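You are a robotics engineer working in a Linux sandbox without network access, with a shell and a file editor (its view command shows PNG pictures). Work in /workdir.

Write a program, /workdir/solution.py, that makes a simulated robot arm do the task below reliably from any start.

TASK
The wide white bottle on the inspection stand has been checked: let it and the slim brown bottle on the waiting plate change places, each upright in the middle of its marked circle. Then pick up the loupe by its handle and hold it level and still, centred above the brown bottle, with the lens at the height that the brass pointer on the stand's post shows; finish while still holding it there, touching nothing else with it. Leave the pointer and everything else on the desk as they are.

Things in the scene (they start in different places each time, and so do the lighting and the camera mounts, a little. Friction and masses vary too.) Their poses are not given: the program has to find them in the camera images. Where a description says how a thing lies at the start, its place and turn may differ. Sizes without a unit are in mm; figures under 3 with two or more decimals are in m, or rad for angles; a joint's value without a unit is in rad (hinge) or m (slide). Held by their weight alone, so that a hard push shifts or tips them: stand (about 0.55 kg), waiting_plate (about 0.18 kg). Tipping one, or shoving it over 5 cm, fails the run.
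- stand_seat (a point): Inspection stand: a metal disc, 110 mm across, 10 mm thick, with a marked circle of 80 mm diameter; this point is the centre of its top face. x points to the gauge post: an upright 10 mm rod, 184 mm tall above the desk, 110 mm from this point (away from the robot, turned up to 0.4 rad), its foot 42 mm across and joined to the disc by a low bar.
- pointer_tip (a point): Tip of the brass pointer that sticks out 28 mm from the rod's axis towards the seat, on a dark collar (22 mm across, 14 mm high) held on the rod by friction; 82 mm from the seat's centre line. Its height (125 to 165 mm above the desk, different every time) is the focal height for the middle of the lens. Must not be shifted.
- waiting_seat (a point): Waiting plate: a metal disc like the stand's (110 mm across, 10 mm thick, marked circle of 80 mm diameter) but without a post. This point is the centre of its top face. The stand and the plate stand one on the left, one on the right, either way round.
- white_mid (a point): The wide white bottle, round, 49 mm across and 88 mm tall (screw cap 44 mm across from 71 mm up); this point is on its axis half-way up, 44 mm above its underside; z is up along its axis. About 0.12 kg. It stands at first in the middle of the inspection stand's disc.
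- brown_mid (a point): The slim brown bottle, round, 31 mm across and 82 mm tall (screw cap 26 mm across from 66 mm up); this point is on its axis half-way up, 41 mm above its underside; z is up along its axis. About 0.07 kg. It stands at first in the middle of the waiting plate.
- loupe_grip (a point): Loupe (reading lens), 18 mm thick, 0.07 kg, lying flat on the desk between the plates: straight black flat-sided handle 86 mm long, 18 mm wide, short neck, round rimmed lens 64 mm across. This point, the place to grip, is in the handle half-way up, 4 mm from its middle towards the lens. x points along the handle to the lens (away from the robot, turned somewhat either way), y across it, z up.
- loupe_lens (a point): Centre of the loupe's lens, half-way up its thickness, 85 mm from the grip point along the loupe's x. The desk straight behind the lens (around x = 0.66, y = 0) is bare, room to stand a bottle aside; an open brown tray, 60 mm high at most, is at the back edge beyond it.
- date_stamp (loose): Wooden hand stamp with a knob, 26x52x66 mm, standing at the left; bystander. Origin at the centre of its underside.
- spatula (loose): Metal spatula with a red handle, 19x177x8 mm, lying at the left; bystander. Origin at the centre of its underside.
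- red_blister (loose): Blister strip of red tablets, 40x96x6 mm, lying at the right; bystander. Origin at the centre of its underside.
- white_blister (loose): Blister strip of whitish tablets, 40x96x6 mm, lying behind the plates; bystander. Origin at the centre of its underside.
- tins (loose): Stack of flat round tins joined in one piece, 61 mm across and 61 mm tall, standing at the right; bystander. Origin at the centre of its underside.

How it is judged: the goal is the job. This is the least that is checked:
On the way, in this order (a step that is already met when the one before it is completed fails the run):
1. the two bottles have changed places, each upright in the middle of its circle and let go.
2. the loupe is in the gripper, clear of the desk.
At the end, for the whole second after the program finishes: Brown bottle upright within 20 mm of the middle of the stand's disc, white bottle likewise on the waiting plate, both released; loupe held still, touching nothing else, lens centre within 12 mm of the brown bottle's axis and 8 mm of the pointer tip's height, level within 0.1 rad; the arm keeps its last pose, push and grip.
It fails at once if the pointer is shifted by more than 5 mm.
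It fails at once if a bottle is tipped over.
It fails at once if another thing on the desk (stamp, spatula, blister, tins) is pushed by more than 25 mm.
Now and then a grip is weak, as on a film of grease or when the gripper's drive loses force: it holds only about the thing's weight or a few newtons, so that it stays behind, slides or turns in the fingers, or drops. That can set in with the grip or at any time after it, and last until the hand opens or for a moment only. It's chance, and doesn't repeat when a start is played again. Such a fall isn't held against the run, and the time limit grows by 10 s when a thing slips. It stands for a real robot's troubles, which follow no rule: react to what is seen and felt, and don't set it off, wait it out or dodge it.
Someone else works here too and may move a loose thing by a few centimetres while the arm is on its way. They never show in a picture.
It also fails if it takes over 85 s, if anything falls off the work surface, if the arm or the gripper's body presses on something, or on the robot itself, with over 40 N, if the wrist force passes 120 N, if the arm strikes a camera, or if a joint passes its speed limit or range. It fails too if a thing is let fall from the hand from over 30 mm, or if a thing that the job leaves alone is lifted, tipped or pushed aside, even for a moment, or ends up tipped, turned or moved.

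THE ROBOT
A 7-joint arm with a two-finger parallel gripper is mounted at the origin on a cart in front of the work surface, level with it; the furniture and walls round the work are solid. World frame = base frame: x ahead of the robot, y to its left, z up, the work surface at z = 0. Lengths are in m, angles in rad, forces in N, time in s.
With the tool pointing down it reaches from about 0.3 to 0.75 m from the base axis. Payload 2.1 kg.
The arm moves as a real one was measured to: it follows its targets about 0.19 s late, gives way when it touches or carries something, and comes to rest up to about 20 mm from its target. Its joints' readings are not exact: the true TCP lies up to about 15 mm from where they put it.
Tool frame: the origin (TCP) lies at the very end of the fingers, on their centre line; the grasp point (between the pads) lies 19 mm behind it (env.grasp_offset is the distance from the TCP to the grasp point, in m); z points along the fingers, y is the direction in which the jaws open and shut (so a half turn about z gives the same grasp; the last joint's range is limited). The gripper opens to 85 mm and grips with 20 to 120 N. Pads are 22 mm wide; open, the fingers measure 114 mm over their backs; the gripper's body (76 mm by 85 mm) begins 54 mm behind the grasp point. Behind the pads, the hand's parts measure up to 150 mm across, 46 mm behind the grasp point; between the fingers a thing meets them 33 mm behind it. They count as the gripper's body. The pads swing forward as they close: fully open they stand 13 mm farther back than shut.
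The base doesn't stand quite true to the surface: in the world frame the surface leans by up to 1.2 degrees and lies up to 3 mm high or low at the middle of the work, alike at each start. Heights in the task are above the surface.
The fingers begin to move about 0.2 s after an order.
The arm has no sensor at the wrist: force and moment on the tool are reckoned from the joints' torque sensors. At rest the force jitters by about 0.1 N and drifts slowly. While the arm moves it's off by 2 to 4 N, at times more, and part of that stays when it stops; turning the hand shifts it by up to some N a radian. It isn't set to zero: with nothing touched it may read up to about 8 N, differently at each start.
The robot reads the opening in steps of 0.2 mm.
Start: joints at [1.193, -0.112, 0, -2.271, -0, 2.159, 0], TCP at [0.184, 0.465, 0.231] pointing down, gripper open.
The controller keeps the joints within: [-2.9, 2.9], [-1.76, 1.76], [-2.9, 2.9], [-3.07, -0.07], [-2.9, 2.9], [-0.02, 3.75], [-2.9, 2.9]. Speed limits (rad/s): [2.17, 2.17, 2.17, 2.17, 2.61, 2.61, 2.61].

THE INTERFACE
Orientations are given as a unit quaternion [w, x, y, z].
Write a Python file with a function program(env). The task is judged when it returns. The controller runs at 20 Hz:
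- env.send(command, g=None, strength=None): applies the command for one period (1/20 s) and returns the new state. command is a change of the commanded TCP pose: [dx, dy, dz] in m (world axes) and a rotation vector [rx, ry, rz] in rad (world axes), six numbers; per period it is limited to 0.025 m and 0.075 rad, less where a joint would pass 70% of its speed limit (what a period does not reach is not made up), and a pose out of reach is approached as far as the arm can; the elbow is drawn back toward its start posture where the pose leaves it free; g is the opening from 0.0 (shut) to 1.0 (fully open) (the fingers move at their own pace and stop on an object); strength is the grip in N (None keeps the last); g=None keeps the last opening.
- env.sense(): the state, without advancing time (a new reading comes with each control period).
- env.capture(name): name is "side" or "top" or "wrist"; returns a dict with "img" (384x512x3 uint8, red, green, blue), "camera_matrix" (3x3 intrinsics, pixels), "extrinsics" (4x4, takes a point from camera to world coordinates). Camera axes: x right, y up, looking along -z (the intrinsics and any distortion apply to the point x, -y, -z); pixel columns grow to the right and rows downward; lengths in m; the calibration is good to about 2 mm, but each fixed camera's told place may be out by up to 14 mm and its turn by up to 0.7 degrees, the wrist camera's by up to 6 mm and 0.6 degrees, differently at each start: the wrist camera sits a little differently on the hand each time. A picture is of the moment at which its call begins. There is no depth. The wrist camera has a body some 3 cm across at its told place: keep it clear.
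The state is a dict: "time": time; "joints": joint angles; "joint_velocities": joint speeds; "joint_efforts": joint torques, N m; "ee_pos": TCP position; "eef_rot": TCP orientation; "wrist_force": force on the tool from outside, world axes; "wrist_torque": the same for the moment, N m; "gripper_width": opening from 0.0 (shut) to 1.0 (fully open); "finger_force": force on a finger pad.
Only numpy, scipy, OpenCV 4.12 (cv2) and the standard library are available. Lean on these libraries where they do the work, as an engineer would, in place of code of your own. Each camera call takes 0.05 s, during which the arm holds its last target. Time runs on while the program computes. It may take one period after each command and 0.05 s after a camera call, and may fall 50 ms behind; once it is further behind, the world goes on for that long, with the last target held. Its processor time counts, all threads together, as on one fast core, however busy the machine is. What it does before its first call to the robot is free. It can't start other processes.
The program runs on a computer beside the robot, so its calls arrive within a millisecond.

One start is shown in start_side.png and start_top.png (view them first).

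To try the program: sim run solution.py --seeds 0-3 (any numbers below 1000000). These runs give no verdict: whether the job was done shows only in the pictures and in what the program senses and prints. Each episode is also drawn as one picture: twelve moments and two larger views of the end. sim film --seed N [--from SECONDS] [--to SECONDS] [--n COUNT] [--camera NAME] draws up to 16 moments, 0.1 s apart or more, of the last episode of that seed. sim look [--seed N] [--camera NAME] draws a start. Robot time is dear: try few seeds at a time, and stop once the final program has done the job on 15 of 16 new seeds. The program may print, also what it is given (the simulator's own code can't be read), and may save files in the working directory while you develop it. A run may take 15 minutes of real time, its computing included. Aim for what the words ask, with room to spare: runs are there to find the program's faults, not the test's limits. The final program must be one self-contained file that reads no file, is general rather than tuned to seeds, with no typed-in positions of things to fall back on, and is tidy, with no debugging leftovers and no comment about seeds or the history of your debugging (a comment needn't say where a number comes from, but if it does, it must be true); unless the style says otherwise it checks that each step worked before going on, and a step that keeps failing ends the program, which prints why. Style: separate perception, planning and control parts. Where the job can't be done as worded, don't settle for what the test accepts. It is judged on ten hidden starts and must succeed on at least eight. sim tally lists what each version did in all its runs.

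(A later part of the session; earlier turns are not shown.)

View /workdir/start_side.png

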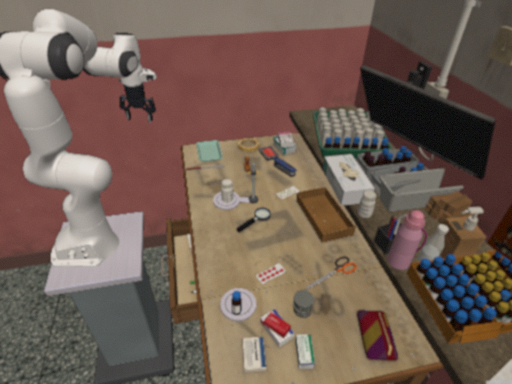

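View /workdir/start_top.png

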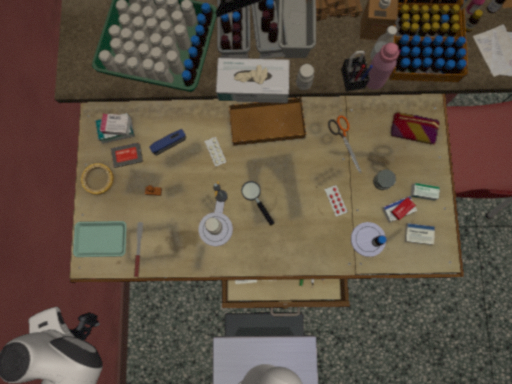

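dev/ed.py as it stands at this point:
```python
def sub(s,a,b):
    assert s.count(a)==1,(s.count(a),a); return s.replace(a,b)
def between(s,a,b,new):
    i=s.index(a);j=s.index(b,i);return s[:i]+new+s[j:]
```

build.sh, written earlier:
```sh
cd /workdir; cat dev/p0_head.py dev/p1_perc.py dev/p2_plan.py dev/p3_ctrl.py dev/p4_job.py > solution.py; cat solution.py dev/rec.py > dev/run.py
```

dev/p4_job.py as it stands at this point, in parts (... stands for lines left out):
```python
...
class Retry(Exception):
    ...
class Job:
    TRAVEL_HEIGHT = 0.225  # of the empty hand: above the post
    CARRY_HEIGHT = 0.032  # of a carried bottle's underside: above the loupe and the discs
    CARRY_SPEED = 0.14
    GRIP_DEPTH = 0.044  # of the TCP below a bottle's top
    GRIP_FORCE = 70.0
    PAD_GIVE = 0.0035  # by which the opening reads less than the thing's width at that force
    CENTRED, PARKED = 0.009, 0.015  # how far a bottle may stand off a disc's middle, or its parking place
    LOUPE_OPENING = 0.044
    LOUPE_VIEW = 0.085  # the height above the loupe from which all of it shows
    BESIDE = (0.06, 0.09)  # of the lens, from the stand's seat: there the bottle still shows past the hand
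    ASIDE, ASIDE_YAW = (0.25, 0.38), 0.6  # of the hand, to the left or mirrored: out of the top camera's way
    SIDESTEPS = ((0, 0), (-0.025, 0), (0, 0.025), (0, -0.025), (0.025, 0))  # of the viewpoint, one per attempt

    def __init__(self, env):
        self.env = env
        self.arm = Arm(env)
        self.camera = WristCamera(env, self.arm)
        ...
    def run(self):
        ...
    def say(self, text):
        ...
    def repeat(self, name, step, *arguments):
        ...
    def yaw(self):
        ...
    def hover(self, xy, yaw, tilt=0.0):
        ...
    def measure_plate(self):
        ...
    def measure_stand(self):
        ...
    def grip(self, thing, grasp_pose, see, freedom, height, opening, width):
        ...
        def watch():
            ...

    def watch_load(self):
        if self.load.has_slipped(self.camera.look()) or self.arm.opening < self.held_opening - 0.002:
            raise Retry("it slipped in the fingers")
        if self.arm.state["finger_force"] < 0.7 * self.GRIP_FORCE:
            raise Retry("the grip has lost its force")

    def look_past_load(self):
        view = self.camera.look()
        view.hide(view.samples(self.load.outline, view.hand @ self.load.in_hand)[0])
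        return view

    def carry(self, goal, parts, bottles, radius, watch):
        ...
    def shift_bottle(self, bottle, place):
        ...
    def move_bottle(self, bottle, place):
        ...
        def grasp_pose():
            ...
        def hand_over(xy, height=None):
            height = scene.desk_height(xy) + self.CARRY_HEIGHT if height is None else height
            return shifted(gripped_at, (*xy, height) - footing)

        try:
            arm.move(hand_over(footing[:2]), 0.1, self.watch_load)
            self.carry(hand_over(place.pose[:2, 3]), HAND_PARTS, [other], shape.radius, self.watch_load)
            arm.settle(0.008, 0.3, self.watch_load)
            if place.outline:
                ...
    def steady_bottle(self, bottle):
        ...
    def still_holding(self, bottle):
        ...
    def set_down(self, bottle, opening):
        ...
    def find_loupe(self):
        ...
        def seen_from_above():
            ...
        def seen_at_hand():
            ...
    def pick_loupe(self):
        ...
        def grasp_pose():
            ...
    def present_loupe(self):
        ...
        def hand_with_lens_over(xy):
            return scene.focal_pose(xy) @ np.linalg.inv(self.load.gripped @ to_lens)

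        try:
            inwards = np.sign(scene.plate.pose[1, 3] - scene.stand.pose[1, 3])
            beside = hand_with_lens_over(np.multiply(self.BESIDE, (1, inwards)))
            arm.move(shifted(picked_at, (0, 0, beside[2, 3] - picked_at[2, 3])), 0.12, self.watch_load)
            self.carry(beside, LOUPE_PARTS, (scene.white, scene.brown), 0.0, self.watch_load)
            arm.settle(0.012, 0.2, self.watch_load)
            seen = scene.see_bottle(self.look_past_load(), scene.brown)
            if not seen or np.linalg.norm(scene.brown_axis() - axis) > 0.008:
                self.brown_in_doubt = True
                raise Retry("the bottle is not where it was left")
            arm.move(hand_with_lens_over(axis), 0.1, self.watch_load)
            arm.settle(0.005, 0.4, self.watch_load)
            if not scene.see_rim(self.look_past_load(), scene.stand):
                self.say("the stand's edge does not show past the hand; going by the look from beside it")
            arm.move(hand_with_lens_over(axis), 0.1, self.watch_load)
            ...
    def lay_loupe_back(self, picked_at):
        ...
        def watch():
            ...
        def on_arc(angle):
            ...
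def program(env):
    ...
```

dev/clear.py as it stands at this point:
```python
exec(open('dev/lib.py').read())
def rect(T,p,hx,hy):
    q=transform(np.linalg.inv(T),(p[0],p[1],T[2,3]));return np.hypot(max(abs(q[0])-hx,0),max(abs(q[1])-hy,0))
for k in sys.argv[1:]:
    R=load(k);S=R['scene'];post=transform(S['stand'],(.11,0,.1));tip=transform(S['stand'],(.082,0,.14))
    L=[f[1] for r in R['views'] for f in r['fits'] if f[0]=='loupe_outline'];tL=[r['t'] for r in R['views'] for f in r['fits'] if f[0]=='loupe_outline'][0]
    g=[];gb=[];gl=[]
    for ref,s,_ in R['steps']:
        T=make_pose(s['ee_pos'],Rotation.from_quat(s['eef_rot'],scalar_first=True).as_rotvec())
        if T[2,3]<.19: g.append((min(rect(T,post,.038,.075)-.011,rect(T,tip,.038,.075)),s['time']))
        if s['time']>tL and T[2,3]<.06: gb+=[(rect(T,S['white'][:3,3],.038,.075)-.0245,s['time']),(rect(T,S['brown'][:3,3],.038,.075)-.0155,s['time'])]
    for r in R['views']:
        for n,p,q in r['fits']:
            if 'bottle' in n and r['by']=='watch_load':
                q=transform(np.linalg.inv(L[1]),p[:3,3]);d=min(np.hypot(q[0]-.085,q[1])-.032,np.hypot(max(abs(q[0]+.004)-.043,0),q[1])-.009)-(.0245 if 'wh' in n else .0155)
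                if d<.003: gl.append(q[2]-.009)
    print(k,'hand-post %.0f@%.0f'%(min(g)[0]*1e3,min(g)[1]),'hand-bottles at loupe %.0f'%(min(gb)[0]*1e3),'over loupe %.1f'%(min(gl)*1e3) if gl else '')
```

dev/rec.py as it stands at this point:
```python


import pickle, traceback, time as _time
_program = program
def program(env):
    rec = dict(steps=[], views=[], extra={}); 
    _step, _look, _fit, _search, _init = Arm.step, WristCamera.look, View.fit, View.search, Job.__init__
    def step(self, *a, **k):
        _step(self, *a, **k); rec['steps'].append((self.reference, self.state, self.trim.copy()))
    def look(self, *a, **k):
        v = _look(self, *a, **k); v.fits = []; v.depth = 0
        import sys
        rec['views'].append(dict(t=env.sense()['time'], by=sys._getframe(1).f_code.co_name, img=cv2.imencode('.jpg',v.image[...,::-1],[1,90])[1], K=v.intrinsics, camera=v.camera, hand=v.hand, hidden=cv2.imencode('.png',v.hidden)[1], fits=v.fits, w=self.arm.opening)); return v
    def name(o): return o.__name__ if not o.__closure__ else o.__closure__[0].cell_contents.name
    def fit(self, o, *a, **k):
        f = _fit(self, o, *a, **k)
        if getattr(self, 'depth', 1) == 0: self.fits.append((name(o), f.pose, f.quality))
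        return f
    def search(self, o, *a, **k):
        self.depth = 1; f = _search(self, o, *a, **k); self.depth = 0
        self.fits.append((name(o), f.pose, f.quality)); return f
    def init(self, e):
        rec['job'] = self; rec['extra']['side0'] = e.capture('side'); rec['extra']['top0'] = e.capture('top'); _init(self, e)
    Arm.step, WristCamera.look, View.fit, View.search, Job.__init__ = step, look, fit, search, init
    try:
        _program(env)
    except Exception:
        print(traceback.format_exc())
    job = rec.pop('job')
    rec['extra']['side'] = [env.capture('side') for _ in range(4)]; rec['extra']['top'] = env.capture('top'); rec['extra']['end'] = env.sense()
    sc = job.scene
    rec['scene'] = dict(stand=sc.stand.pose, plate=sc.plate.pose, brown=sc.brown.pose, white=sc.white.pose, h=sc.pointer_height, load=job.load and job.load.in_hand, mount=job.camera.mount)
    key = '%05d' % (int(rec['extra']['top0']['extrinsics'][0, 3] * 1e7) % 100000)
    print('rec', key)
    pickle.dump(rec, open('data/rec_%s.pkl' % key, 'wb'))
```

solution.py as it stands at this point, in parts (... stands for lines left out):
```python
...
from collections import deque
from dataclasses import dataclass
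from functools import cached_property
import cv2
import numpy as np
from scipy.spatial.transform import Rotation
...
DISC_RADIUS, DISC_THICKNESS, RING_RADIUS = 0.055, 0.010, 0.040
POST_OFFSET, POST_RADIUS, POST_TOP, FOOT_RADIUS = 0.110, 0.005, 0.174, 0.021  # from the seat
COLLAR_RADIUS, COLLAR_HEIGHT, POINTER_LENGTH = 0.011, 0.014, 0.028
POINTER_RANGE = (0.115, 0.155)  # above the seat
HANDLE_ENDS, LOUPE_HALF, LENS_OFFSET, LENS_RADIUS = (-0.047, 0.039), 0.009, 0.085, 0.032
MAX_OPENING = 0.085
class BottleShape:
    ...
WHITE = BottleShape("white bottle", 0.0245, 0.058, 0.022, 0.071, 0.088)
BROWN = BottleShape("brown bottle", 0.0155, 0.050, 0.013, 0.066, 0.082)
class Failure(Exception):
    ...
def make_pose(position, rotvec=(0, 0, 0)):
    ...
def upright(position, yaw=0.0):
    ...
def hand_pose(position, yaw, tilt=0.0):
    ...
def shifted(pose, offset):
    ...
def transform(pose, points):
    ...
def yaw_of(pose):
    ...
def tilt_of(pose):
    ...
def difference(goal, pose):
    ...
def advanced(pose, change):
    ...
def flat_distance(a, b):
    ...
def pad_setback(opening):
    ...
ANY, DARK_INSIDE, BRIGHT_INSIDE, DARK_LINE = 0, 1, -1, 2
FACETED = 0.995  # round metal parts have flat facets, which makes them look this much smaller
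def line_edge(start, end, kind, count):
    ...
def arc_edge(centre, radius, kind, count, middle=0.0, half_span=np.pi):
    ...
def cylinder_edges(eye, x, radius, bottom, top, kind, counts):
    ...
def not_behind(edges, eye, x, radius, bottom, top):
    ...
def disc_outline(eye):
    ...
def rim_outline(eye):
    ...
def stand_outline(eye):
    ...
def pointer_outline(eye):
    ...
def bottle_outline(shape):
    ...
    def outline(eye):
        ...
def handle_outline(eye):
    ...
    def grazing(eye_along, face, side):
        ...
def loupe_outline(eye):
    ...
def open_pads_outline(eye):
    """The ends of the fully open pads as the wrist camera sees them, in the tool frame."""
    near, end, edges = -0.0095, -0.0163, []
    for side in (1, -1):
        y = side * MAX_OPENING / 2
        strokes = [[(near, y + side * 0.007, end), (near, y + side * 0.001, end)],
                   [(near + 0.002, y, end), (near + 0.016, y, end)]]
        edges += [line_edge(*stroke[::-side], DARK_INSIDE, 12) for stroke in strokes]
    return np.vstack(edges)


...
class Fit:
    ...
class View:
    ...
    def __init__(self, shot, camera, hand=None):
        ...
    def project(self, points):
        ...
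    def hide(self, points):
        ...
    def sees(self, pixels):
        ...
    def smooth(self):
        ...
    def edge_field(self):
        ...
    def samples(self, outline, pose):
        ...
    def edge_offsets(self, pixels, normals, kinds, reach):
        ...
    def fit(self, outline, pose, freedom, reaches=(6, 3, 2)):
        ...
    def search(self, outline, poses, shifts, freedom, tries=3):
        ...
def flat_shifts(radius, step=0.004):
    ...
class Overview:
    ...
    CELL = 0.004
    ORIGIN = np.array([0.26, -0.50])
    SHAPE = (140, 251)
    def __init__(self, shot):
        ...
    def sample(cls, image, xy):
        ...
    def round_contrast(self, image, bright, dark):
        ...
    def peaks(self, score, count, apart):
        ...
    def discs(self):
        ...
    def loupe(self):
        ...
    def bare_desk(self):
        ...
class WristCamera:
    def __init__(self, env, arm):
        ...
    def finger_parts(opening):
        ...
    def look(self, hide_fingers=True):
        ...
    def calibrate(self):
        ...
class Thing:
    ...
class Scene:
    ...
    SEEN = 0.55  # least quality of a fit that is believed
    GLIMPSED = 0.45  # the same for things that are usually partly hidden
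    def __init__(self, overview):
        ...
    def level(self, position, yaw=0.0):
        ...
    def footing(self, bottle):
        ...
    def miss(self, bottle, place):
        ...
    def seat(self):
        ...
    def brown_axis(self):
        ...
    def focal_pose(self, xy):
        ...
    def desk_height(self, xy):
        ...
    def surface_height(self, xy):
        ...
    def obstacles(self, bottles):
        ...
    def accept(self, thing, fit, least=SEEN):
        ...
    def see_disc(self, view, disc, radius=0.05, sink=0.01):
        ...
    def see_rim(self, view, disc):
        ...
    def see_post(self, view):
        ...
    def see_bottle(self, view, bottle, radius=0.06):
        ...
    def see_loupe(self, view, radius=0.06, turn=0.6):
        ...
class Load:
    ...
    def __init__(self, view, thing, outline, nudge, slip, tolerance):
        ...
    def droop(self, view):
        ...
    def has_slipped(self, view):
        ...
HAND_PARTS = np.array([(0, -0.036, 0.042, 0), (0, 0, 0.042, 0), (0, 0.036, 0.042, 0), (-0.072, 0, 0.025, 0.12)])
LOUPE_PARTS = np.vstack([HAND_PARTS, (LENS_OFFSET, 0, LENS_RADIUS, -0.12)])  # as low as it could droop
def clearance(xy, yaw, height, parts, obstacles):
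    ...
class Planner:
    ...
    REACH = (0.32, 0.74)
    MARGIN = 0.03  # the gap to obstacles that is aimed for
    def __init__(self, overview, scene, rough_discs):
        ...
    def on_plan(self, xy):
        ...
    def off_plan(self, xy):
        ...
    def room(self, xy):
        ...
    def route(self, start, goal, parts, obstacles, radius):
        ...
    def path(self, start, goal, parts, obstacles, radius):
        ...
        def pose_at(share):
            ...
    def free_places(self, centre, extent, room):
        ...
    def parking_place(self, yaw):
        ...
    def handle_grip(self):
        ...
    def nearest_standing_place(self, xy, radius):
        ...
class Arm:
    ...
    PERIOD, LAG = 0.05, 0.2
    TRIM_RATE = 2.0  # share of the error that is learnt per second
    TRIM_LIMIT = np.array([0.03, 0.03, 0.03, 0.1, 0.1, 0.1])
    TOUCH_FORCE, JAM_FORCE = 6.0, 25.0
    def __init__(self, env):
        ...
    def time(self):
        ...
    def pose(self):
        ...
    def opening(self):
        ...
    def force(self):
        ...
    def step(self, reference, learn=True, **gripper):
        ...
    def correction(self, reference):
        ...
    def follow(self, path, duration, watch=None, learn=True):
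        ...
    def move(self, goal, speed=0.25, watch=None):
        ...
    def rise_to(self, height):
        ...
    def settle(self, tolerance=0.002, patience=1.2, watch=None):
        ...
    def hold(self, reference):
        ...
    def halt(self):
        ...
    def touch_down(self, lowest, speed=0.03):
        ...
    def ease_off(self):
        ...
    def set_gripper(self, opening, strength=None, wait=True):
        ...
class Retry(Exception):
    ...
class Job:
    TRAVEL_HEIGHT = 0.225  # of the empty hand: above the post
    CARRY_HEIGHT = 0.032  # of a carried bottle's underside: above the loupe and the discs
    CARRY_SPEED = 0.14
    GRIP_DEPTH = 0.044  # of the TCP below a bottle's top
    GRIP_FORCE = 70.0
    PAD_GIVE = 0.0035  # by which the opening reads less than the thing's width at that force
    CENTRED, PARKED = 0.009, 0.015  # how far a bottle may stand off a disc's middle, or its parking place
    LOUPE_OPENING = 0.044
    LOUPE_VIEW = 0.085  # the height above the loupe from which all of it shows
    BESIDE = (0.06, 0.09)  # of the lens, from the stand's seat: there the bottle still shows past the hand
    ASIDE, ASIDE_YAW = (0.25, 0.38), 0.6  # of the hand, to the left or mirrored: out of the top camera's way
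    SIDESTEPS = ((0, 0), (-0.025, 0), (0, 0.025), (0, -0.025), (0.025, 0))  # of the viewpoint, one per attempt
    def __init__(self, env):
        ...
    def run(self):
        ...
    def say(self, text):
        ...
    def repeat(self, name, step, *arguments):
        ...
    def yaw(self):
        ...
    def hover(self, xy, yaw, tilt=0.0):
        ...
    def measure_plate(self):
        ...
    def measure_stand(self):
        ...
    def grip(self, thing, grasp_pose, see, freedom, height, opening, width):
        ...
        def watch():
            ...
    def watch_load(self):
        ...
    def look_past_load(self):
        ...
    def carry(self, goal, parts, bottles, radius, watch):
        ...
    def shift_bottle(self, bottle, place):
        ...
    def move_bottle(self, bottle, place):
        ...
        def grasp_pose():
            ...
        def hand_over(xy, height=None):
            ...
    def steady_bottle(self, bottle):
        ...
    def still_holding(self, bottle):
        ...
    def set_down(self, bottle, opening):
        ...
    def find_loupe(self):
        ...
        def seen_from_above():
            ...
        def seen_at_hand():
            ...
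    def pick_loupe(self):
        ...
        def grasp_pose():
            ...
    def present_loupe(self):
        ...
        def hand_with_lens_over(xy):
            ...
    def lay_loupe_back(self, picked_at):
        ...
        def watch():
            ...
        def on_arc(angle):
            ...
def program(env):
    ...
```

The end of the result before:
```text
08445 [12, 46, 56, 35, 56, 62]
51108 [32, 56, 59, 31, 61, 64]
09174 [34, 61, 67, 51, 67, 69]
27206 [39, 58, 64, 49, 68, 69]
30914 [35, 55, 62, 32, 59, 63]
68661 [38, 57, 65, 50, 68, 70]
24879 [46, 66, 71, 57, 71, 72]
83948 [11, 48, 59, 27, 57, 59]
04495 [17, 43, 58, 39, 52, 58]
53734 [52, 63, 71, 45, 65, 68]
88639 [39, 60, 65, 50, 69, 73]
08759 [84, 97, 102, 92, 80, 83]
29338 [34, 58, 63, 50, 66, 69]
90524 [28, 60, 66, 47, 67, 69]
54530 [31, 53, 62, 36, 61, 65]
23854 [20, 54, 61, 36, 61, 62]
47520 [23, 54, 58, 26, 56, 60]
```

```bash
cd /workdir/dev && python3 - <<'E'
from ed import *
s=open('p4_job.py').read()
s=sub(s,"""            arm.move(hand_with_lens_over(axis), 0.1, self.watch_load)
            arm.settle(0.005,""","""            arm.move(hand_with_lens_over(self.BEYOND), 0.1, self.watch_load)
            arm.settle(0.005,""")
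s=sub(s,"    ASIDE, ASIDE_YAW","    BEYOND = (0.014, 0)  # likewise: there the disc's near edge does\n    ASIDE, ASIDE_YAW")
open('p4_job.py','w').write(s)
E
cd .. && sh dev/build.sh && sim run dev/run.py --seeds 102-103 | grep -v drawn; K=$(ls -t data | head -2 | sed 's/rec_//;s/.pkl//'); python3 dev/valid.py $K; python3 dev/clear.py $K; python3 - $K <<'E'
exec(open('dev/lib.py').read())
I=[]
for k in sys.argv[1:]:
    R=load(k)
    listing(R,48,75,skip=('watch_load','watch'))
    I+=[tile(r,2,True) for r in R['views'] if r['by']=='look_past_load' and r['t']>45]
    T=R['steps'][-1][1]['time']; steps(R,T-3,T,4)
sheet(I,4)
E
```

```text
seed 102: ran (62.12 s, 0.62 s of it while the program computed)
  peaks (forces smoothed over 0.04 s; joint_speed as a share of its limit): {'wrist_N': 8.39, 'joint_speed': 0.46}; upsets: ['loupe was moved 26 mm at 1.9 s']
  printed:
      5.1 s  the pointer is 132.8 mm above the desk
     18.0 s  the white bottle stands on the parking place, 5.1 mm from the middle
     32.9 s  the brown bottle stands on the stand, 3.0 mm from the middle
     39.2 s  moving the white bottle to the waiting plate: the grip has lost its force
     46.9 s  the white bottle stands on the waiting plate, 3.8 mm from the middle
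     60.4 s  done: by the wrist camera the lens is 0.4 mm off the bottle's axis, -0.5 mm off the pointer's height and tilted 0.007 rad
    rec 47520
seed 103: ran (62.34 s, 0.59 s of it while the program computed)
  peaks (forces smoothed over 0.04 s; joint_speed as a share of its limit): {'wrist_N': 8.68, 'joint_speed': 0.44}; upsets: ['loupe was moved 18 mm at 3.0 s']
  printed:
      4.1 s  the pointer is 128.2 mm above the desk
     14.9 s  the white bottle stands on the parking place, 3.9 mm from the middle
     29.0 s  the brown bottle stands on the stand, 4.5 mm from the middle
     41.5 s  the white bottle stands on the waiting plate, 4.7 mm from the middle
     49.9 s  holding the loupe over the brown bottle: the grip has lost its force
     60.7 s  done: by the wrist camera the lens is 0.5 mm off the bottle's axis, +1.3 mm off the pointer's height and tilted 0.008 rad
    rec 89583
2 run
47520 side lens-want [ 1.3  0.  -1.2] q1.00 (collar [-0.4  0.  -2.8]) top lens-want [ 1.7 -0.1  0. ] q0.26 (collar [-0.8 -1.9  0. ]) 
89583 side lens-want [2.7 0.  3.3] q0.88 (collar [ 2.2  0.  -1.4]) top lens-want [0.7 0.6 0. ] q0.84 (collar [-2.4 -0.6  0. ]) 
47520 hand-post 35@33 hand-bottles at loupe 62 over loupe 22.7
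89583 hand-post 31@10 hand-bottles at loupe 104 
49.07 hover [545.  127.3 231.3] loupe_ [488.9 108.4  16.4] 1.00
50.57 grip [484.8 107.6  96.6] loupe_ [486.  112.7  15.6] 0.98
53.07 pick_loupe [486.1 113.4  10.5] handle [485.8 113.3  15.6] 1.00
56.12 look_past_load [511.4 170.3 132.8] disc_o [556.  256.5  20. ] 0.90 brown  [558.5 255.9  19.9] 0.98
57.77 look_past_load [480.1 267.6 135.7] rim_ou [559.5 259.4  20.3] 1.00
57.82 [480.2 267.7 135.7] [-2.   2.3 -0.1  0.6  1.7  0.9] [-0.6  1.9  3.2] [ 4.9 -3.1 -1.4] 15.8 72.8
58.22 [478.3 271.4 135.6] [ 3.2  0.5 -0.1  0.8  1.8 -0.8] [-0.6  1.9  3.3] [ 4.8 -4.5 -0.3] 15.8 72.8
58.62 [476.5 274.4 135.6] [ 1.5  3.6 -0.1  0.5  1.7 -0.3] [-1.8 -1.   3.4] [ 2.9 -3.6 -2.2] 15.8 72.8
59.02 [477.7 272.4 135.5] [ 2.6  1.6 -0.2 -0.9  1.1 -3.9] [-3.6 -2.7  3.6] [ 4.2 -0.5 -2.3] 15.8 72.8
59.42 [477.3 272.  135.1] [ 2.3  1.2 -0.7 -2.3  1.5 -3.8] [-5.7 -3.8  3.9] [ 4.1 -0.7 -1.9] 15.8 72.8
59.82 [476.1 271.2 133.8] [ 1.   0.4 -2.  -4.6  3.7 -3.6] [-6.8 -4.3  5.1] [ 4.  -3.6 -1.2] 15.8 72.8
60.22 [475.8 270.8 133.8] [ 0.8  0.  -2.  -5.6  3.5 -3.6] [-7.5 -4.5  6.8] [ 4.1 -1.7 -1.4] 15.8 72.8
48.23 lay_loupe_back [576.2  77.5  11.3] handle [575.8  77.5  17.2] 1.00
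50.88 seen_at_hand [582.7  78.8  92.1] loupe_ [577.2  76.3  17.3] 1.00
53.23 pick_loupe [577.9  77.9  12.4] handle [576.9  78.2  17.3] 1.00
56.48 look_past_load [512.2 -53.1 128.3] disc_o [ 575.  -128.4   18.8] 0.88 brown  [ 576.7 -126.5   18.7] 0.97
58.33 look_past_load [ 500.6 -150.3  134.3] rim_ou [ 571.  -129.9   17.4] 1.00
58.02 [ 497.7 -150.4  132.1] [-6.8 -2.1  1.9 -1.4 -9.3 -1. ] [ 1.  -0.4  6.5] [-0.8  0.6  3.1] 15.8 72.5
58.48 [ 502.8 -149.1  134.1] [  2.5   0.7   4.5  -2.9 -15.    3.7] [3.5 0.6 3.4] [-0.9 -1.6  3.8] 15.8 72.5
58.88 [ 499.5 -154.3  130. ] [ 8.1 -1.5  1.5 -1.8 -7.1 -2.9] [3.5 0.9 1.2] [-0.2 -0.5  2.4] 15.8 72.6
59.27 [ 498.1 -153.9  127.9] [ 6.6 -1.1 -0.6 -0.3 -2.9 -1.8] [-2.1  2.5  1.1] [ 0.4 -1.4  3.4] 15.8 72.6
59.67 [ 494.7 -153.   125.1] [ 3.2 -0.2 -3.4  2.3  3.5 -1.7] [-5.7  2.8  3. ] [-1.3 -1.8  3.6] 15.8 72.6
60.08 [ 493.4 -153.1  124.6] [ 2.  -0.3 -3.9  3.4  4.7 -1.6] [-7.6  3.   6.2] [ 2.6 -4.   3.9] 15.8 72.6
60.48 [ 492.3 -152.3  127.9] [ 0.9  0.5 -0.6  3.7 -0.6 -1.5] [-8.6  2.9  7.8] [-0.3 -1.9  2.3] 15.8 72.6
```

```bash
cd /workdir && md5sum solution.py && sim run solution.py --seeds 200-203
```

```text
de2e6994b0916d2e8ce5ae7fcee87df6  solution.py
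seed 200: ran (58.74 s, 0.54 s of it while the program computed)
  peaks (forces smoothed over 0.04 s; joint_speed as a share of its limit): {'wrist_N': 9.62, 'joint_speed': 0.46}
  printed:
      5.3 s  the pointer is 143.9 mm above the desk
     17.1 s  the white bottle stands on the parking place, 6.5 mm from the middle
     31.1 s  the brown bottle stands on the stand, 4.1 mm from the middle
     43.8 s  the white bottle stands on the waiting plate, 4.3 mm from the middle
     57.4 s  done: by the wrist camera the lens is 1.0 mm off the bottle's axis, -0.6 mm off the pointer's height and tilted 0.006 rad
seed 201: ran (62.43 s, 0.13 s of it while the program computed)
  peaks (forces smoothed over 0.04 s; joint_speed as a share of its limit): {'wrist_N': 9.79, 'joint_speed': 0.48}
  printed:
      4.9 s  the pointer is 134.4 mm above the desk
     16.1 s  the white bottle stands on the parking place, 5.1 mm from the middle
     29.8 s  the brown bottle stands on the stand, 3.8 mm from the middle
     42.2 s  the white bottle stands on the waiting plate, 5.2 mm from the middle
     51.0 s  holding the loupe over the brown bottle: the grip has lost its force
     61.1 s  done: by the wrist camera the lens is 0.2 mm off the bottle's axis, -0.4 mm off the pointer's height and tilted 0.006 rad
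seed 202: ran (55.06 s, 0.16 s of it while the program computed)
  peaks (forces smoothed over 0.04 s; joint_speed as a share of its limit): {'wrist_N': 8.44, 'joint_speed': 0.41}
  printed:
      4.8 s  the pointer is 143.8 mm above the desk
     15.6 s  the white bottle stands on the parking place, 1.6 mm from the middle
     28.8 s  the brown bottle stands on the stand, 3.4 mm from the middle
     40.5 s  the white bottle stands on the waiting plate, 2.8 mm from the middle
     53.7 s  done: by the wrist camera the lens is 0.9 mm off the bottle's axis, +1.9 mm off the pointer's height and tilted 0.008 rad
seed 203: ran (59.23 s, 0.28 s of it while the program computed)
  peaks (forces smoothed over 0.04 s; joint_speed as a share of its limit): {'wrist_N': 10.67, 'joint_speed': 0.52}; upsets: ['loupe was moved 23 mm at 12.5 s']
  printed:
      5.1 s  the pointer is 126.8 mm above the desk
     18.1 s  the white bottle stands on the parking place, 5.9 mm from the middle
     32.0 s  the brown bottle stands on the stand, 3.3 mm from the middle
     43.4 s  the white bottle stands on the waiting plate, 1.6 mm from the middle
     57.9 s  done: by the wrist camera the lens is 2.0 mm off the bottle's axis, +0.6 mm off the pointer's height and tilted 0.001 rad
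seed 200 drawn, picture: /workdir/pics/film_63_200.png
seed 201 drawn, picture: /workdir/pics/film_63_201.png
seed 202 drawn, picture: /workdir/pics/film_63_202.png
seed 203 drawn, picture: /workdir/pics/film_63_203.png
4 run
```

```bash
cd /workdir && sim run solution.py --seeds 204-209
```

```text
seed 204: ran (59.07 s, 0.32 s of it while the program computed)
  peaks (forces smoothed over 0.04 s; joint_speed as a share of its limit): {'wrist_N': 8.42, 'joint_speed': 0.45}
  printed:
      5.6 s  the pointer is 133.0 mm above the desk
     18.4 s  the white bottle stands on the parking place, 3.3 mm from the middle
     32.3 s  the brown bottle stands on the stand, 3.0 mm from the middle
     44.2 s  the white bottle stands on the waiting plate, 3.0 mm from the middle
     57.7 s  done: by the wrist camera the lens is 1.2 mm off the bottle's axis, +1.3 mm off the pointer's height and tilted 0.010 rad
seed 205: ran (7.29 s, 0.09 s of it while the program computed)
  peaks (forces smoothed over 0.04 s; joint_speed as a share of its limit): {'wrist_N': 1.3, 'joint_speed': 0.31}
  printed:
      2.9 s  measuring the waiting plate: the pads are not seen clearly enough to calibrate the camera
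      3.7 s  measuring the waiting plate: the pads are not seen clearly enough to calibrate the camera
      4.4 s  measuring the waiting plate: the pads are not seen clearly enough to calibrate the camera
      5.2 s  measuring the waiting plate: the pads are not seen clearly enough to calibrate the camera
      5.9 s  measuring the waiting plate: the pads are not seen clearly enough to calibrate the camera
    Stopped: measuring the waiting plate failed 5 times
seed 206: ran (69.56 s, 0.21 s of it while the program computed)
  peaks (forces smoothed over 0.04 s; joint_speed as a share of its limit): {'wrist_N': 10.41, 'joint_speed': 0.48}; upsets: ['loupe was moved 22 mm at 17.7 s']
  printed:
      5.2 s  the pointer is 148.4 mm above the desk
     13.8 s  moving the white bottle to the parking place: the grip has lost its force
     23.1 s  the white bottle stands on the parking place, 5.5 mm from the middle
     36.4 s  the brown bottle stands on the stand, 2.6 mm from the middle
     47.8 s  the white bottle stands on the waiting plate, 2.7 mm from the middle
     56.4 s  holding the loupe over the brown bottle: the grip has lost its force
     68.2 s  done: by the wrist camera the lens is 1.5 mm off the bottle's axis, +1.4 mm off the pointer's height and tilted 0.008 rad
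seed 207: ran (64.29 s, 0.24 s of it while the program computed)
  peaks (forces smoothed over 0.04 s; joint_speed as a share of its limit): {'wrist_N': 9.32, 'joint_speed': 0.39}; upsets: ['loupe was moved 16 mm at 1.9 s']
  printed:
      5.2 s  the pointer is 154.8 mm above the desk
     17.0 s  the white bottle stands on the parking place, 4.3 mm from the middle
     30.8 s  the brown bottle stands on the stand, 3.7 mm from the middle
     38.0 s  moving the white bottle to the waiting plate: the grip has lost its force
     45.5 s  the white bottle stands on the waiting plate, 4.5 mm from the middle
     54.1 s  holding the loupe over the brown bottle: the grip has lost its force
     62.9 s  done: by the wrist camera the lens is 1.2 mm off the bottle's axis, -0.1 mm off the pointer's height and tilted 0.003 rad
seed 208: stopped at 95.01 s: out of time (95.01 s, 0.26 s of it while the program computed)
  peaks (forces smoothed over 0.04 s; joint_speed as a share of its limit): {'wrist_N': 10.29, 'joint_speed': 0.45}
  printed:
      4.8 s  the pointer is 134.2 mm above the desk
     16.3 s  the white bottle stands on the parking place, 4.4 mm from the middle
     30.2 s  the brown bottle stands on the stand, 3.8 mm from the middle
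     42.6 s  the white bottle stands on the waiting plate, 2.4 mm from the middle
     54.1 s  the stand's edge does not show past the hand; going by the look from beside it
     62.0 s  holding the loupe over the brown bottle: it slipped in the fingers
     77.4 s  holding the loupe over the brown bottle: it slipped in the fingers
     83.5 s  holding the loupe over the brown bottle: the grip has lost its force
     93.6 s  the stand's edge does not show past the hand; going by the look from beside it
seed 209: ran (54.13 s, 0.17 s of it while the program computed)
  peaks (forces smoothed over 0.04 s; joint_speed as a share of its limit): {'wrist_N': 9.6, 'joint_speed': 0.5}
  printed:
      4.7 s  the pointer is 130.1 mm above the desk
     16.2 s  the white bottle stands on the parking place, 3.1 mm from the middle
     29.0 s  the brown bottle stands on the stand, 3.1 mm from the middle
     40.7 s  the white bottle stands on the waiting plate, 4.1 mm from the middle
     52.8 s  done: by the wrist camera the lens is 1.8 mm off the bottle's axis, +1.5 mm off the pointer's height and tilted 0.011 rad
seed 204 drawn, picture: /workdir/pics/film_69_204.png
seed 205 drawn, picture: /workdir/pics/film_69_205.png
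seed 206 drawn, picture: /workdir/pics/film_69_206.png
seed 207 drawn, picture: /workdir/pics/film_69_207.png
seed 208 drawn, picture: /workdir/pics/film_69_208.png
seed 209 drawn, picture: /workdir/pics/film_69_209.png
6 run
```

View /workdir/pics/film_69_205.png

View /workdir/pics/film_69_208.png

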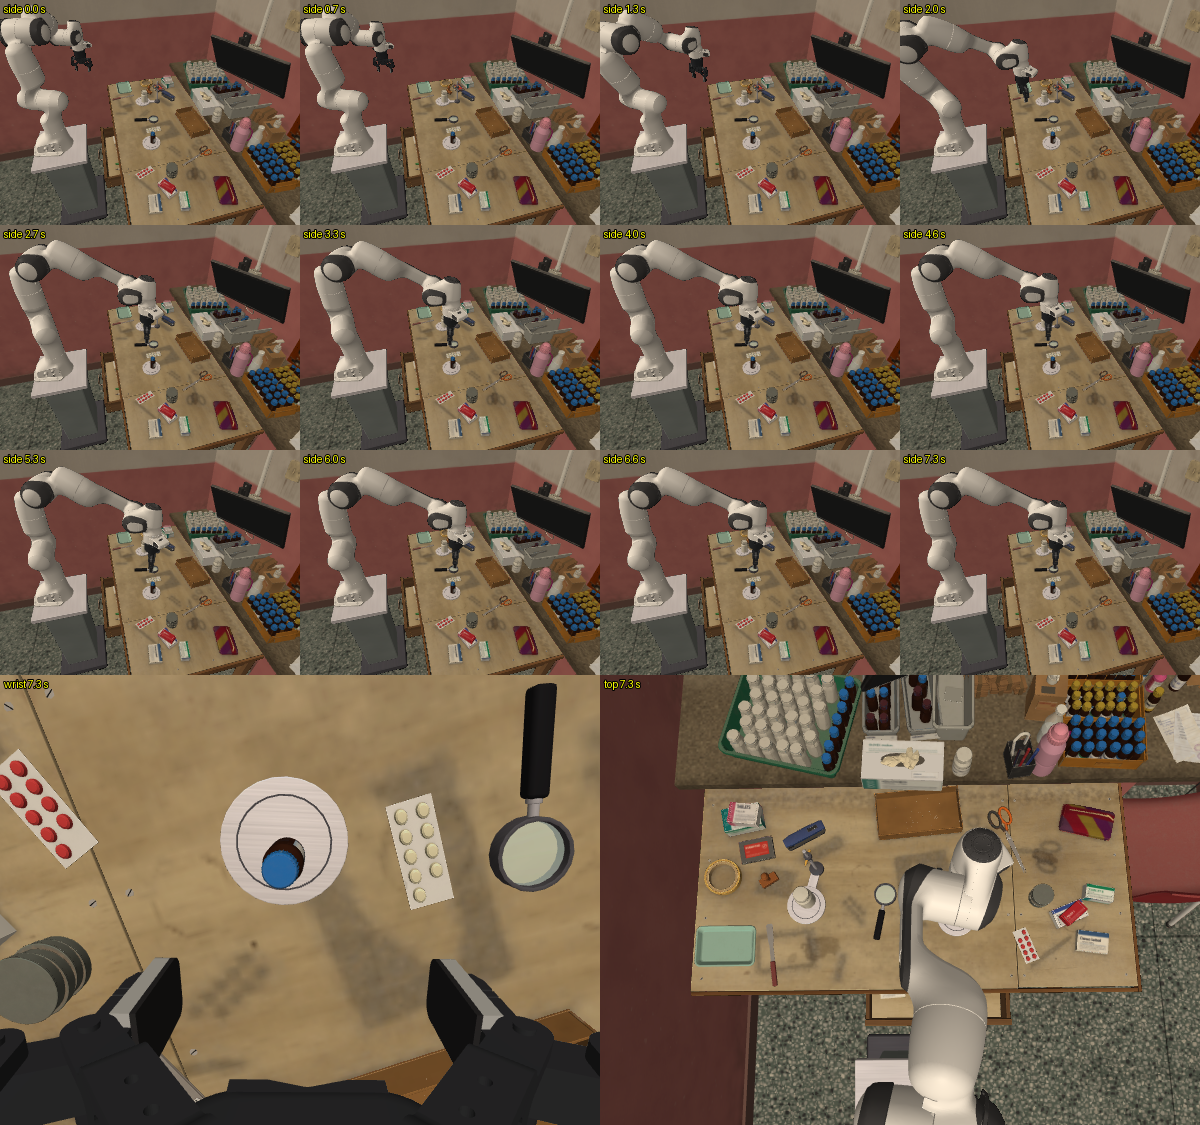

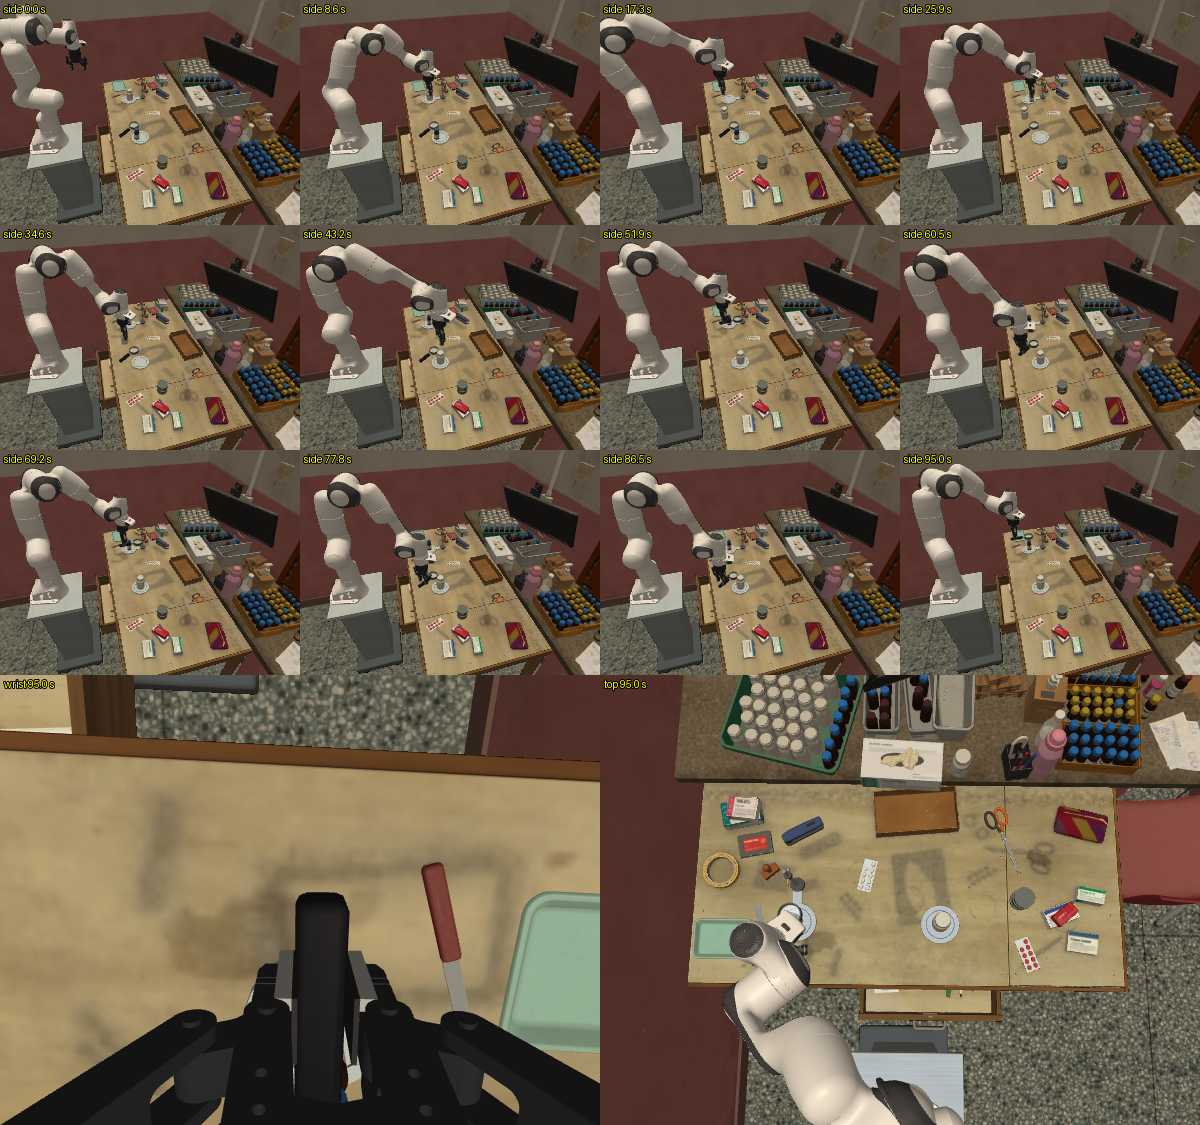

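```bash
cd /workdir && sim run dev/run.py --seeds 205,208 | grep -v drawn
```

```text
seed 205: ran (7.55 s)
  peaks (forces smoothed over 0.04 s; joint_speed as a share of its limit): {'wrist_N': 1.3, 'joint_speed': 0.31}
  printed:
      2.9 s  measuring the waiting plate: the pads are not seen clearly enough to calibrate the camera
      3.7 s  measuring the waiting plate: the pads are not seen clearly enough to calibrate the camera
      4.4 s  measuring the waiting plate: the pads are not seen clearly enough to calibrate the camera
      5.2 s  measuring the waiting plate: the pads are not seen clearly enough to calibrate the camera
      5.9 s  measuring the waiting plate: the pads are not seen clearly enough to calibrate the camera
    Stopped: measuring the waiting plate failed 5 times
    rec 93401
seed 208: stopped at 95.01 s: out of time (95.01 s, 0.14 s of it while the program computed)
  peaks (forces smoothed over 0.04 s; joint_speed as a share of its limit): {'wrist_N': 9.71, 'joint_speed': 0.45}
  printed:
      4.8 s  the pointer is 134.2 mm above the desk
     16.3 s  the white bottle stands on the parking place, 4.9 mm from the middle
     30.2 s  the brown bottle stands on the stand, 3.7 mm from the middle
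     42.6 s  the white bottle stands on the waiting plate, 2.8 mm from the middle
     54.2 s  the stand's edge does not show past the hand; going by the look from beside it
     62.1 s  holding the loupe over the brown bottle: it slipped in the fingers
     77.4 s  holding the loupe over the brown bottle: it slipped in the fingers
     84.0 s  holding the loupe over the brown bottle: the grip has lost its force
     94.1 s  the stand's edge does not show past the hand; going by the look from beside it
2 run
```

```bash
cd /workdir && sim film --seed 208 --from 52.5 --to 57 --n 12 --camera wrist; python3 - <<'E'
exec(open('dev/lib.py').read())
R=load(93401); listing(R)
I=[]
for r in [r for r in R['views'] if r['by']=='calibrate'][:2]:
    im=draw(view(r),[(ol(n),p) for n,p,q in r['fits']],5); I.append(im[1100:1600,400:2300])
sheet(I,1)
E
cat dev/build.sh; ls dev
```

View /tmp/a.png

```text
picture: /workdir/pics/part_2_208.png
2.95 hover [ 537.1 -126.1  218.6]
3.00 calibrate [ 538.4 -127.5  218.5] open_p [ 533.  -130.1  218.6] 0.69
3.75 hover [ 526.5 -125.6  223.8]
3.80 calibrate [ 526.1 -125.   224.8] open_p [ 520.6 -127.6  224.9] 0.69
4.45 hover [534.4 -94.9 227.6]
4.50 calibrate [535.5 -93.4 227.4] open_p [530.2 -96.2 227.5] 0.69
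5.25 hover [ 538.3 -150.8  225.3]
5.30 calibrate [ 538.8 -151.4  224.8] open_p [ 533.3 -153.9  224.9] 0.65
5.95 hover [ 563.7 -122.6  226.1]
6.00 calibrate [ 565.3 -121.4  225.3] open_p [ 559.9 -124.2  225.4] 0.67
cd /workdir; cat dev/p0_head.py dev/p1_perc.py dev/p2_plan.py dev/p3_ctrl.py dev/p4_job.py > solution.py; cat solution.py dev/rec.py > dev/run.py
cat dev/run.py dev/inject.py > dev/run_inj.py
build.sh
cal.py
cal_body.py
clear.py
draw.py
ed.py
faults.json
grab.py
inject.py
lib.py
p0_head.py
p1_perc.py
p2_plan.py
p3_ctrl.py
p4_job.py
probe.py
probe2.py
rec.py
rect.py
run.py
run_inj.py
summ.py
t_cal.py
t_l.py
t_pad.py
t_plan.py
t_shape.py
t_top.py
t_w.py
valid.py
```

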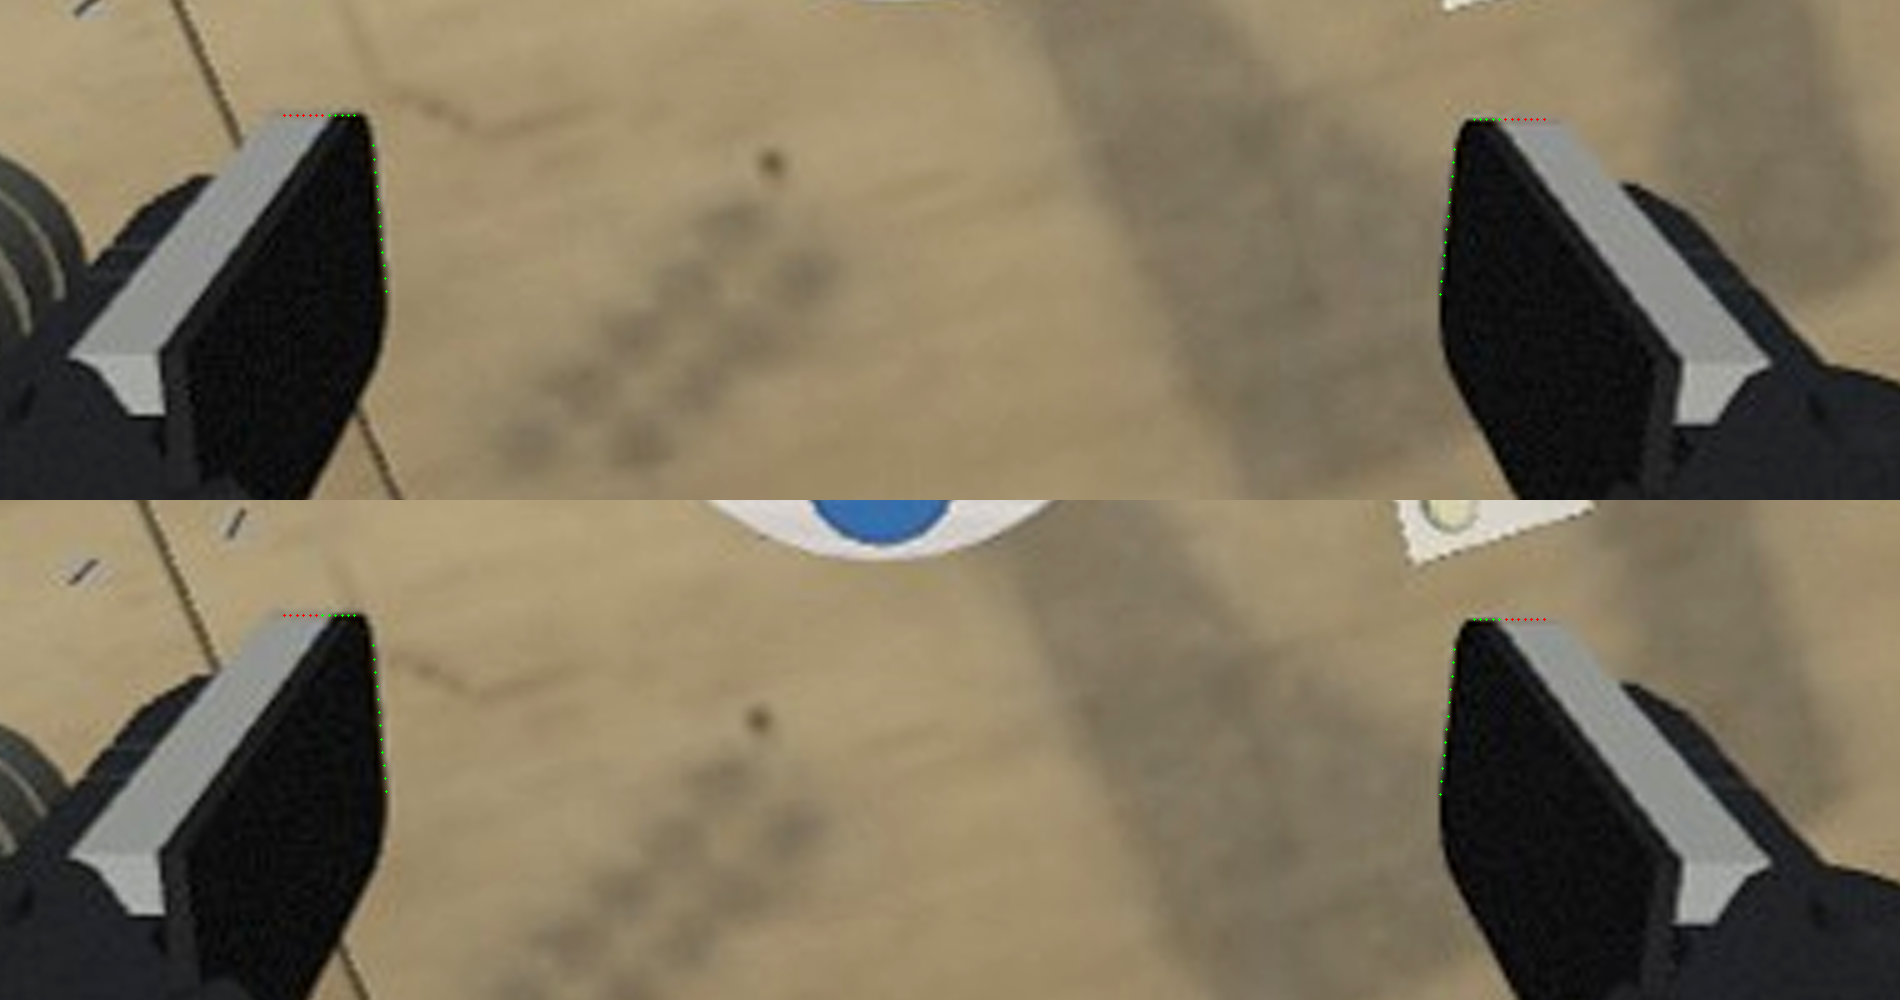

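```bash
cd /workdir && cp solution.py /tmp/old.py && python3 - <<'E'
import sys; sys.path.insert(0,'dev')
from ed import *
s=open('dev/p1_perc.py').read()
s=sub(s,"[(near, y + side * 0.007, end), (near, y + side * 0.001, end)]","[(near, y + side * 0.003, end), (near, y + side * 0.001, end)]")
s=sub(s,"The ends of the fully open pads as","The black ends of the fully open pads as")
open('dev/p1_perc.py','w').write(s)
s=open('dev/rec.py').read()
s=sub(s,"self.trim.copy()))\n","self.trim.copy()))\n        if self.time > 84: raise RuntimeError('late')\n")
open('dev/rec.py','w').write(s)
E
sh dev/build.sh; python3 - <<'E'
exec(open('dev/lib.py').read())
np.set_printoptions(precision=2)
st=np.linspace(-0.009, 0.009, 13); sh=np.stack(np.meshgrid(st,st,st),-1).reshape(-1,3)
for f in sorted(glob.glob('data/rec_*.pkl'),key=os.path.getmtime):
    R=pickle.load(open(f,'rb')); L=[r for r in R['views'] if r['by']=='calibrate']
    if not L: continue
    r=L[0]; v=view(r); fit=v.search(open_pads_outline,[v.hand],sh,(0.005, 0.005, 0.005, 0, 0, 0.006))
    n,p,q=r['fits'][0]
    print(f[-9:-4],'%.2f -> %.2f'%(q,fit.quality),(np.linalg.inv(p)@fit.pose)[:3,3]*1e3,(np.linalg.inv(v.hand)@fit.pose)[:3,3]*1e3)
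E
sim run dev/run.py --seeds 208 | grep -v drawn
```

View /workdir/pics/part_2_208.png

```text
90012 1.00 -> 1.00 [ 0.04 -0.01  0.02] [-0.22  0.86 -0.58]
15512 1.00 -> 1.00 [-0.    0.   -0.04] [2.48 5.07 0.84]
46482 1.00 -> 1.00 [ 0.05  0.01 -0.04] [4.65 0.11 2.51]
51819 1.00 -> 1.00 [ 0.05 -0.01 -0.  ] [ 0.34 -0.77 -2.42]
02742 1.00 -> 1.00 [ 0.05 -0.01 -0.  ] [0.19 2.64 0.48]
08445 1.00 -> 1.00 [ 0.02 -0.   -0.02] [-4.13 -0.5   4.41]
51108 0.98 -> 0.98 [ 0.01  0.01 -0.03] [-1.04  0.99  6.55]
09174 1.00 -> 1.00 [ 0.   -0.   -0.03] [1.65 2.98 0.58]
27206 1.00 -> 1.00 [ 0.02  0.   -0.  ] [ 0.23 -1.45  0.41]
30914 1.00 -> 1.00 [ 0.04 -0.01  0.03] [-1.77  1.49 -1.68]
68661 0.98 -> 0.98 [ 0.03  0.   -0.04] [ 0.33 -2.03 -0.72]
24879 1.00 -> 1.00 [ 0.   -0.01  0.03] [ 3.34  1.98 -1.28]
83948 1.00 -> 1.00 [-0.02 -0.   -0.02] [-3.44  1.93 -1.95]
04495 1.00 -> 1.00 [ 0.01  0.   -0.01] [-0.77  6.37 -1.72]
53734 0.96 -> 0.98 [ 0.03 -0.01 -0.01] [3.61 4.8  4.74]
88639 1.00 -> 1.00 [ 0.01  0.01 -0.01] [ 4.86 -0.74  3.7 ]
08759 1.00 -> 1.00 [ 0.04  0.   -0.  ] [ 2.76 -0.39  0.97]
29338 1.00 -> 1.00 [0.03 0.   0.02] [2.3  0.25 3.76]
90524 1.00 -> 1.00 [ 0.03  0.01 -0.01] [ 1.43  0.34 -2.95]
54530 0.98 -> 1.00 [ 0.03 -0.   -0.01] [-1.85  0.78  0.36]
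23854 1.00 -> 1.00 [ 0.1   0.01 -0.  ] [-0.23  0.75 -0.31]
89583 1.00 -> 1.00 [0.03 0.01 0.01] [ 2.67 -1.58  2.18]
47520 1.00 -> 1.00 [-0.   -0.   -0.02] [-2.22  1.87  7.19]
93401 0.69 -> 1.00 [-0.02  0.   -0.  ] [-4.5   4.02 -0.1 ]
seed 208: ran (85.7 s, 0.2 s of it while the program computed)
  peaks (forces smoothed over 0.04 s; joint_speed as a share of its limit): {'wrist_N': 9.08, 'joint_speed': 0.45}
  printed:
      4.8 s  the pointer is 134.2 mm above the desk
     16.4 s  the white bottle stands on the parking place, 5.1 mm from the middle
     23.5 s  moving the brown bottle to the stand: the grip has lost its force
     32.6 s  the brown bottle stands on the stand, 3.6 mm from the middle
     45.3 s  the white bottle stands on the waiting plate, 2.4 mm from the middle
     56.9 s  the stand's edge does not show past the hand; going by the look from beside it
     64.8 s  holding the loupe over the brown bottle: it slipped in the fingers
     80.2 s  holding the loupe over the brown bottle: it slipped in the fingers
    Traceback (most recent call last):
      File "/workdir/dev/run.py", line 1265, in program
        _program(env)
        ~~~~~~~~^^^^^
      File "/workdir/dev/run.py", line 1236, in program
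        Job(env).run()
        ~~~~~~~~~~~~^^
      File "/workdir/dev/run.py", line 950, in run
        self.repeat("holding the loupe over the brown bottle", self.present_loupe)
        ~~~~~~~~~~~^^^^^^^^^^^^^^^^^^^^^^^^^^^^^^^^^^^^^^^^^^^^^^^^^^^^^^^^^^^^^^^
      File "/workdir/dev/run.py", line 958, in repeat
        return step(*arguments)
      File "/workdir/dev/run.py", line 1177, in present_loupe
        arm.move(shifted(picked_at, (0, 0, beside[2, 3] - picked_at[2, 3])), 0.12, self.watch_load)
        ~~~~~~~~^^^^^^^^^^^^^^^^^^^^^^^^^^^^^^^^^^^^^^^^^^^^^^^^^^^^^^^^^^^^^^^^^^^^^^^^^^^^^^^^^^^
      File "/workdir/dev/run.py", line 856, in move
        self.follow(lambda share: advanced(start, share * change), duration, watch)
        ~~~~~~~~~~~^^^^^^^^^^^^^^^^^^^^^^^^^^^^^^^^^^^^^^^^^^^^^^^^^^^^^^^^^^^^^^^^
      File "/workdir/dev/run.py", line 844, in follow
        self.step(path((1 - np.cos(np.pi * progress)) / 2), learn)
        ~~~~~~~~~^^^^^^^^^^^^^^^^^^^^^^^^^^^^^^^^^^^^^^^^^^^^^^^^^
      File "/workdir/dev/run.py", line 1248, in step
        if self.time > 84: raise RuntimeError('late')
                           ^^^^^^^^^^^^^^^^^^^^^^^^^^
    RuntimeError: late
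    
    rec 30646
1 run
```

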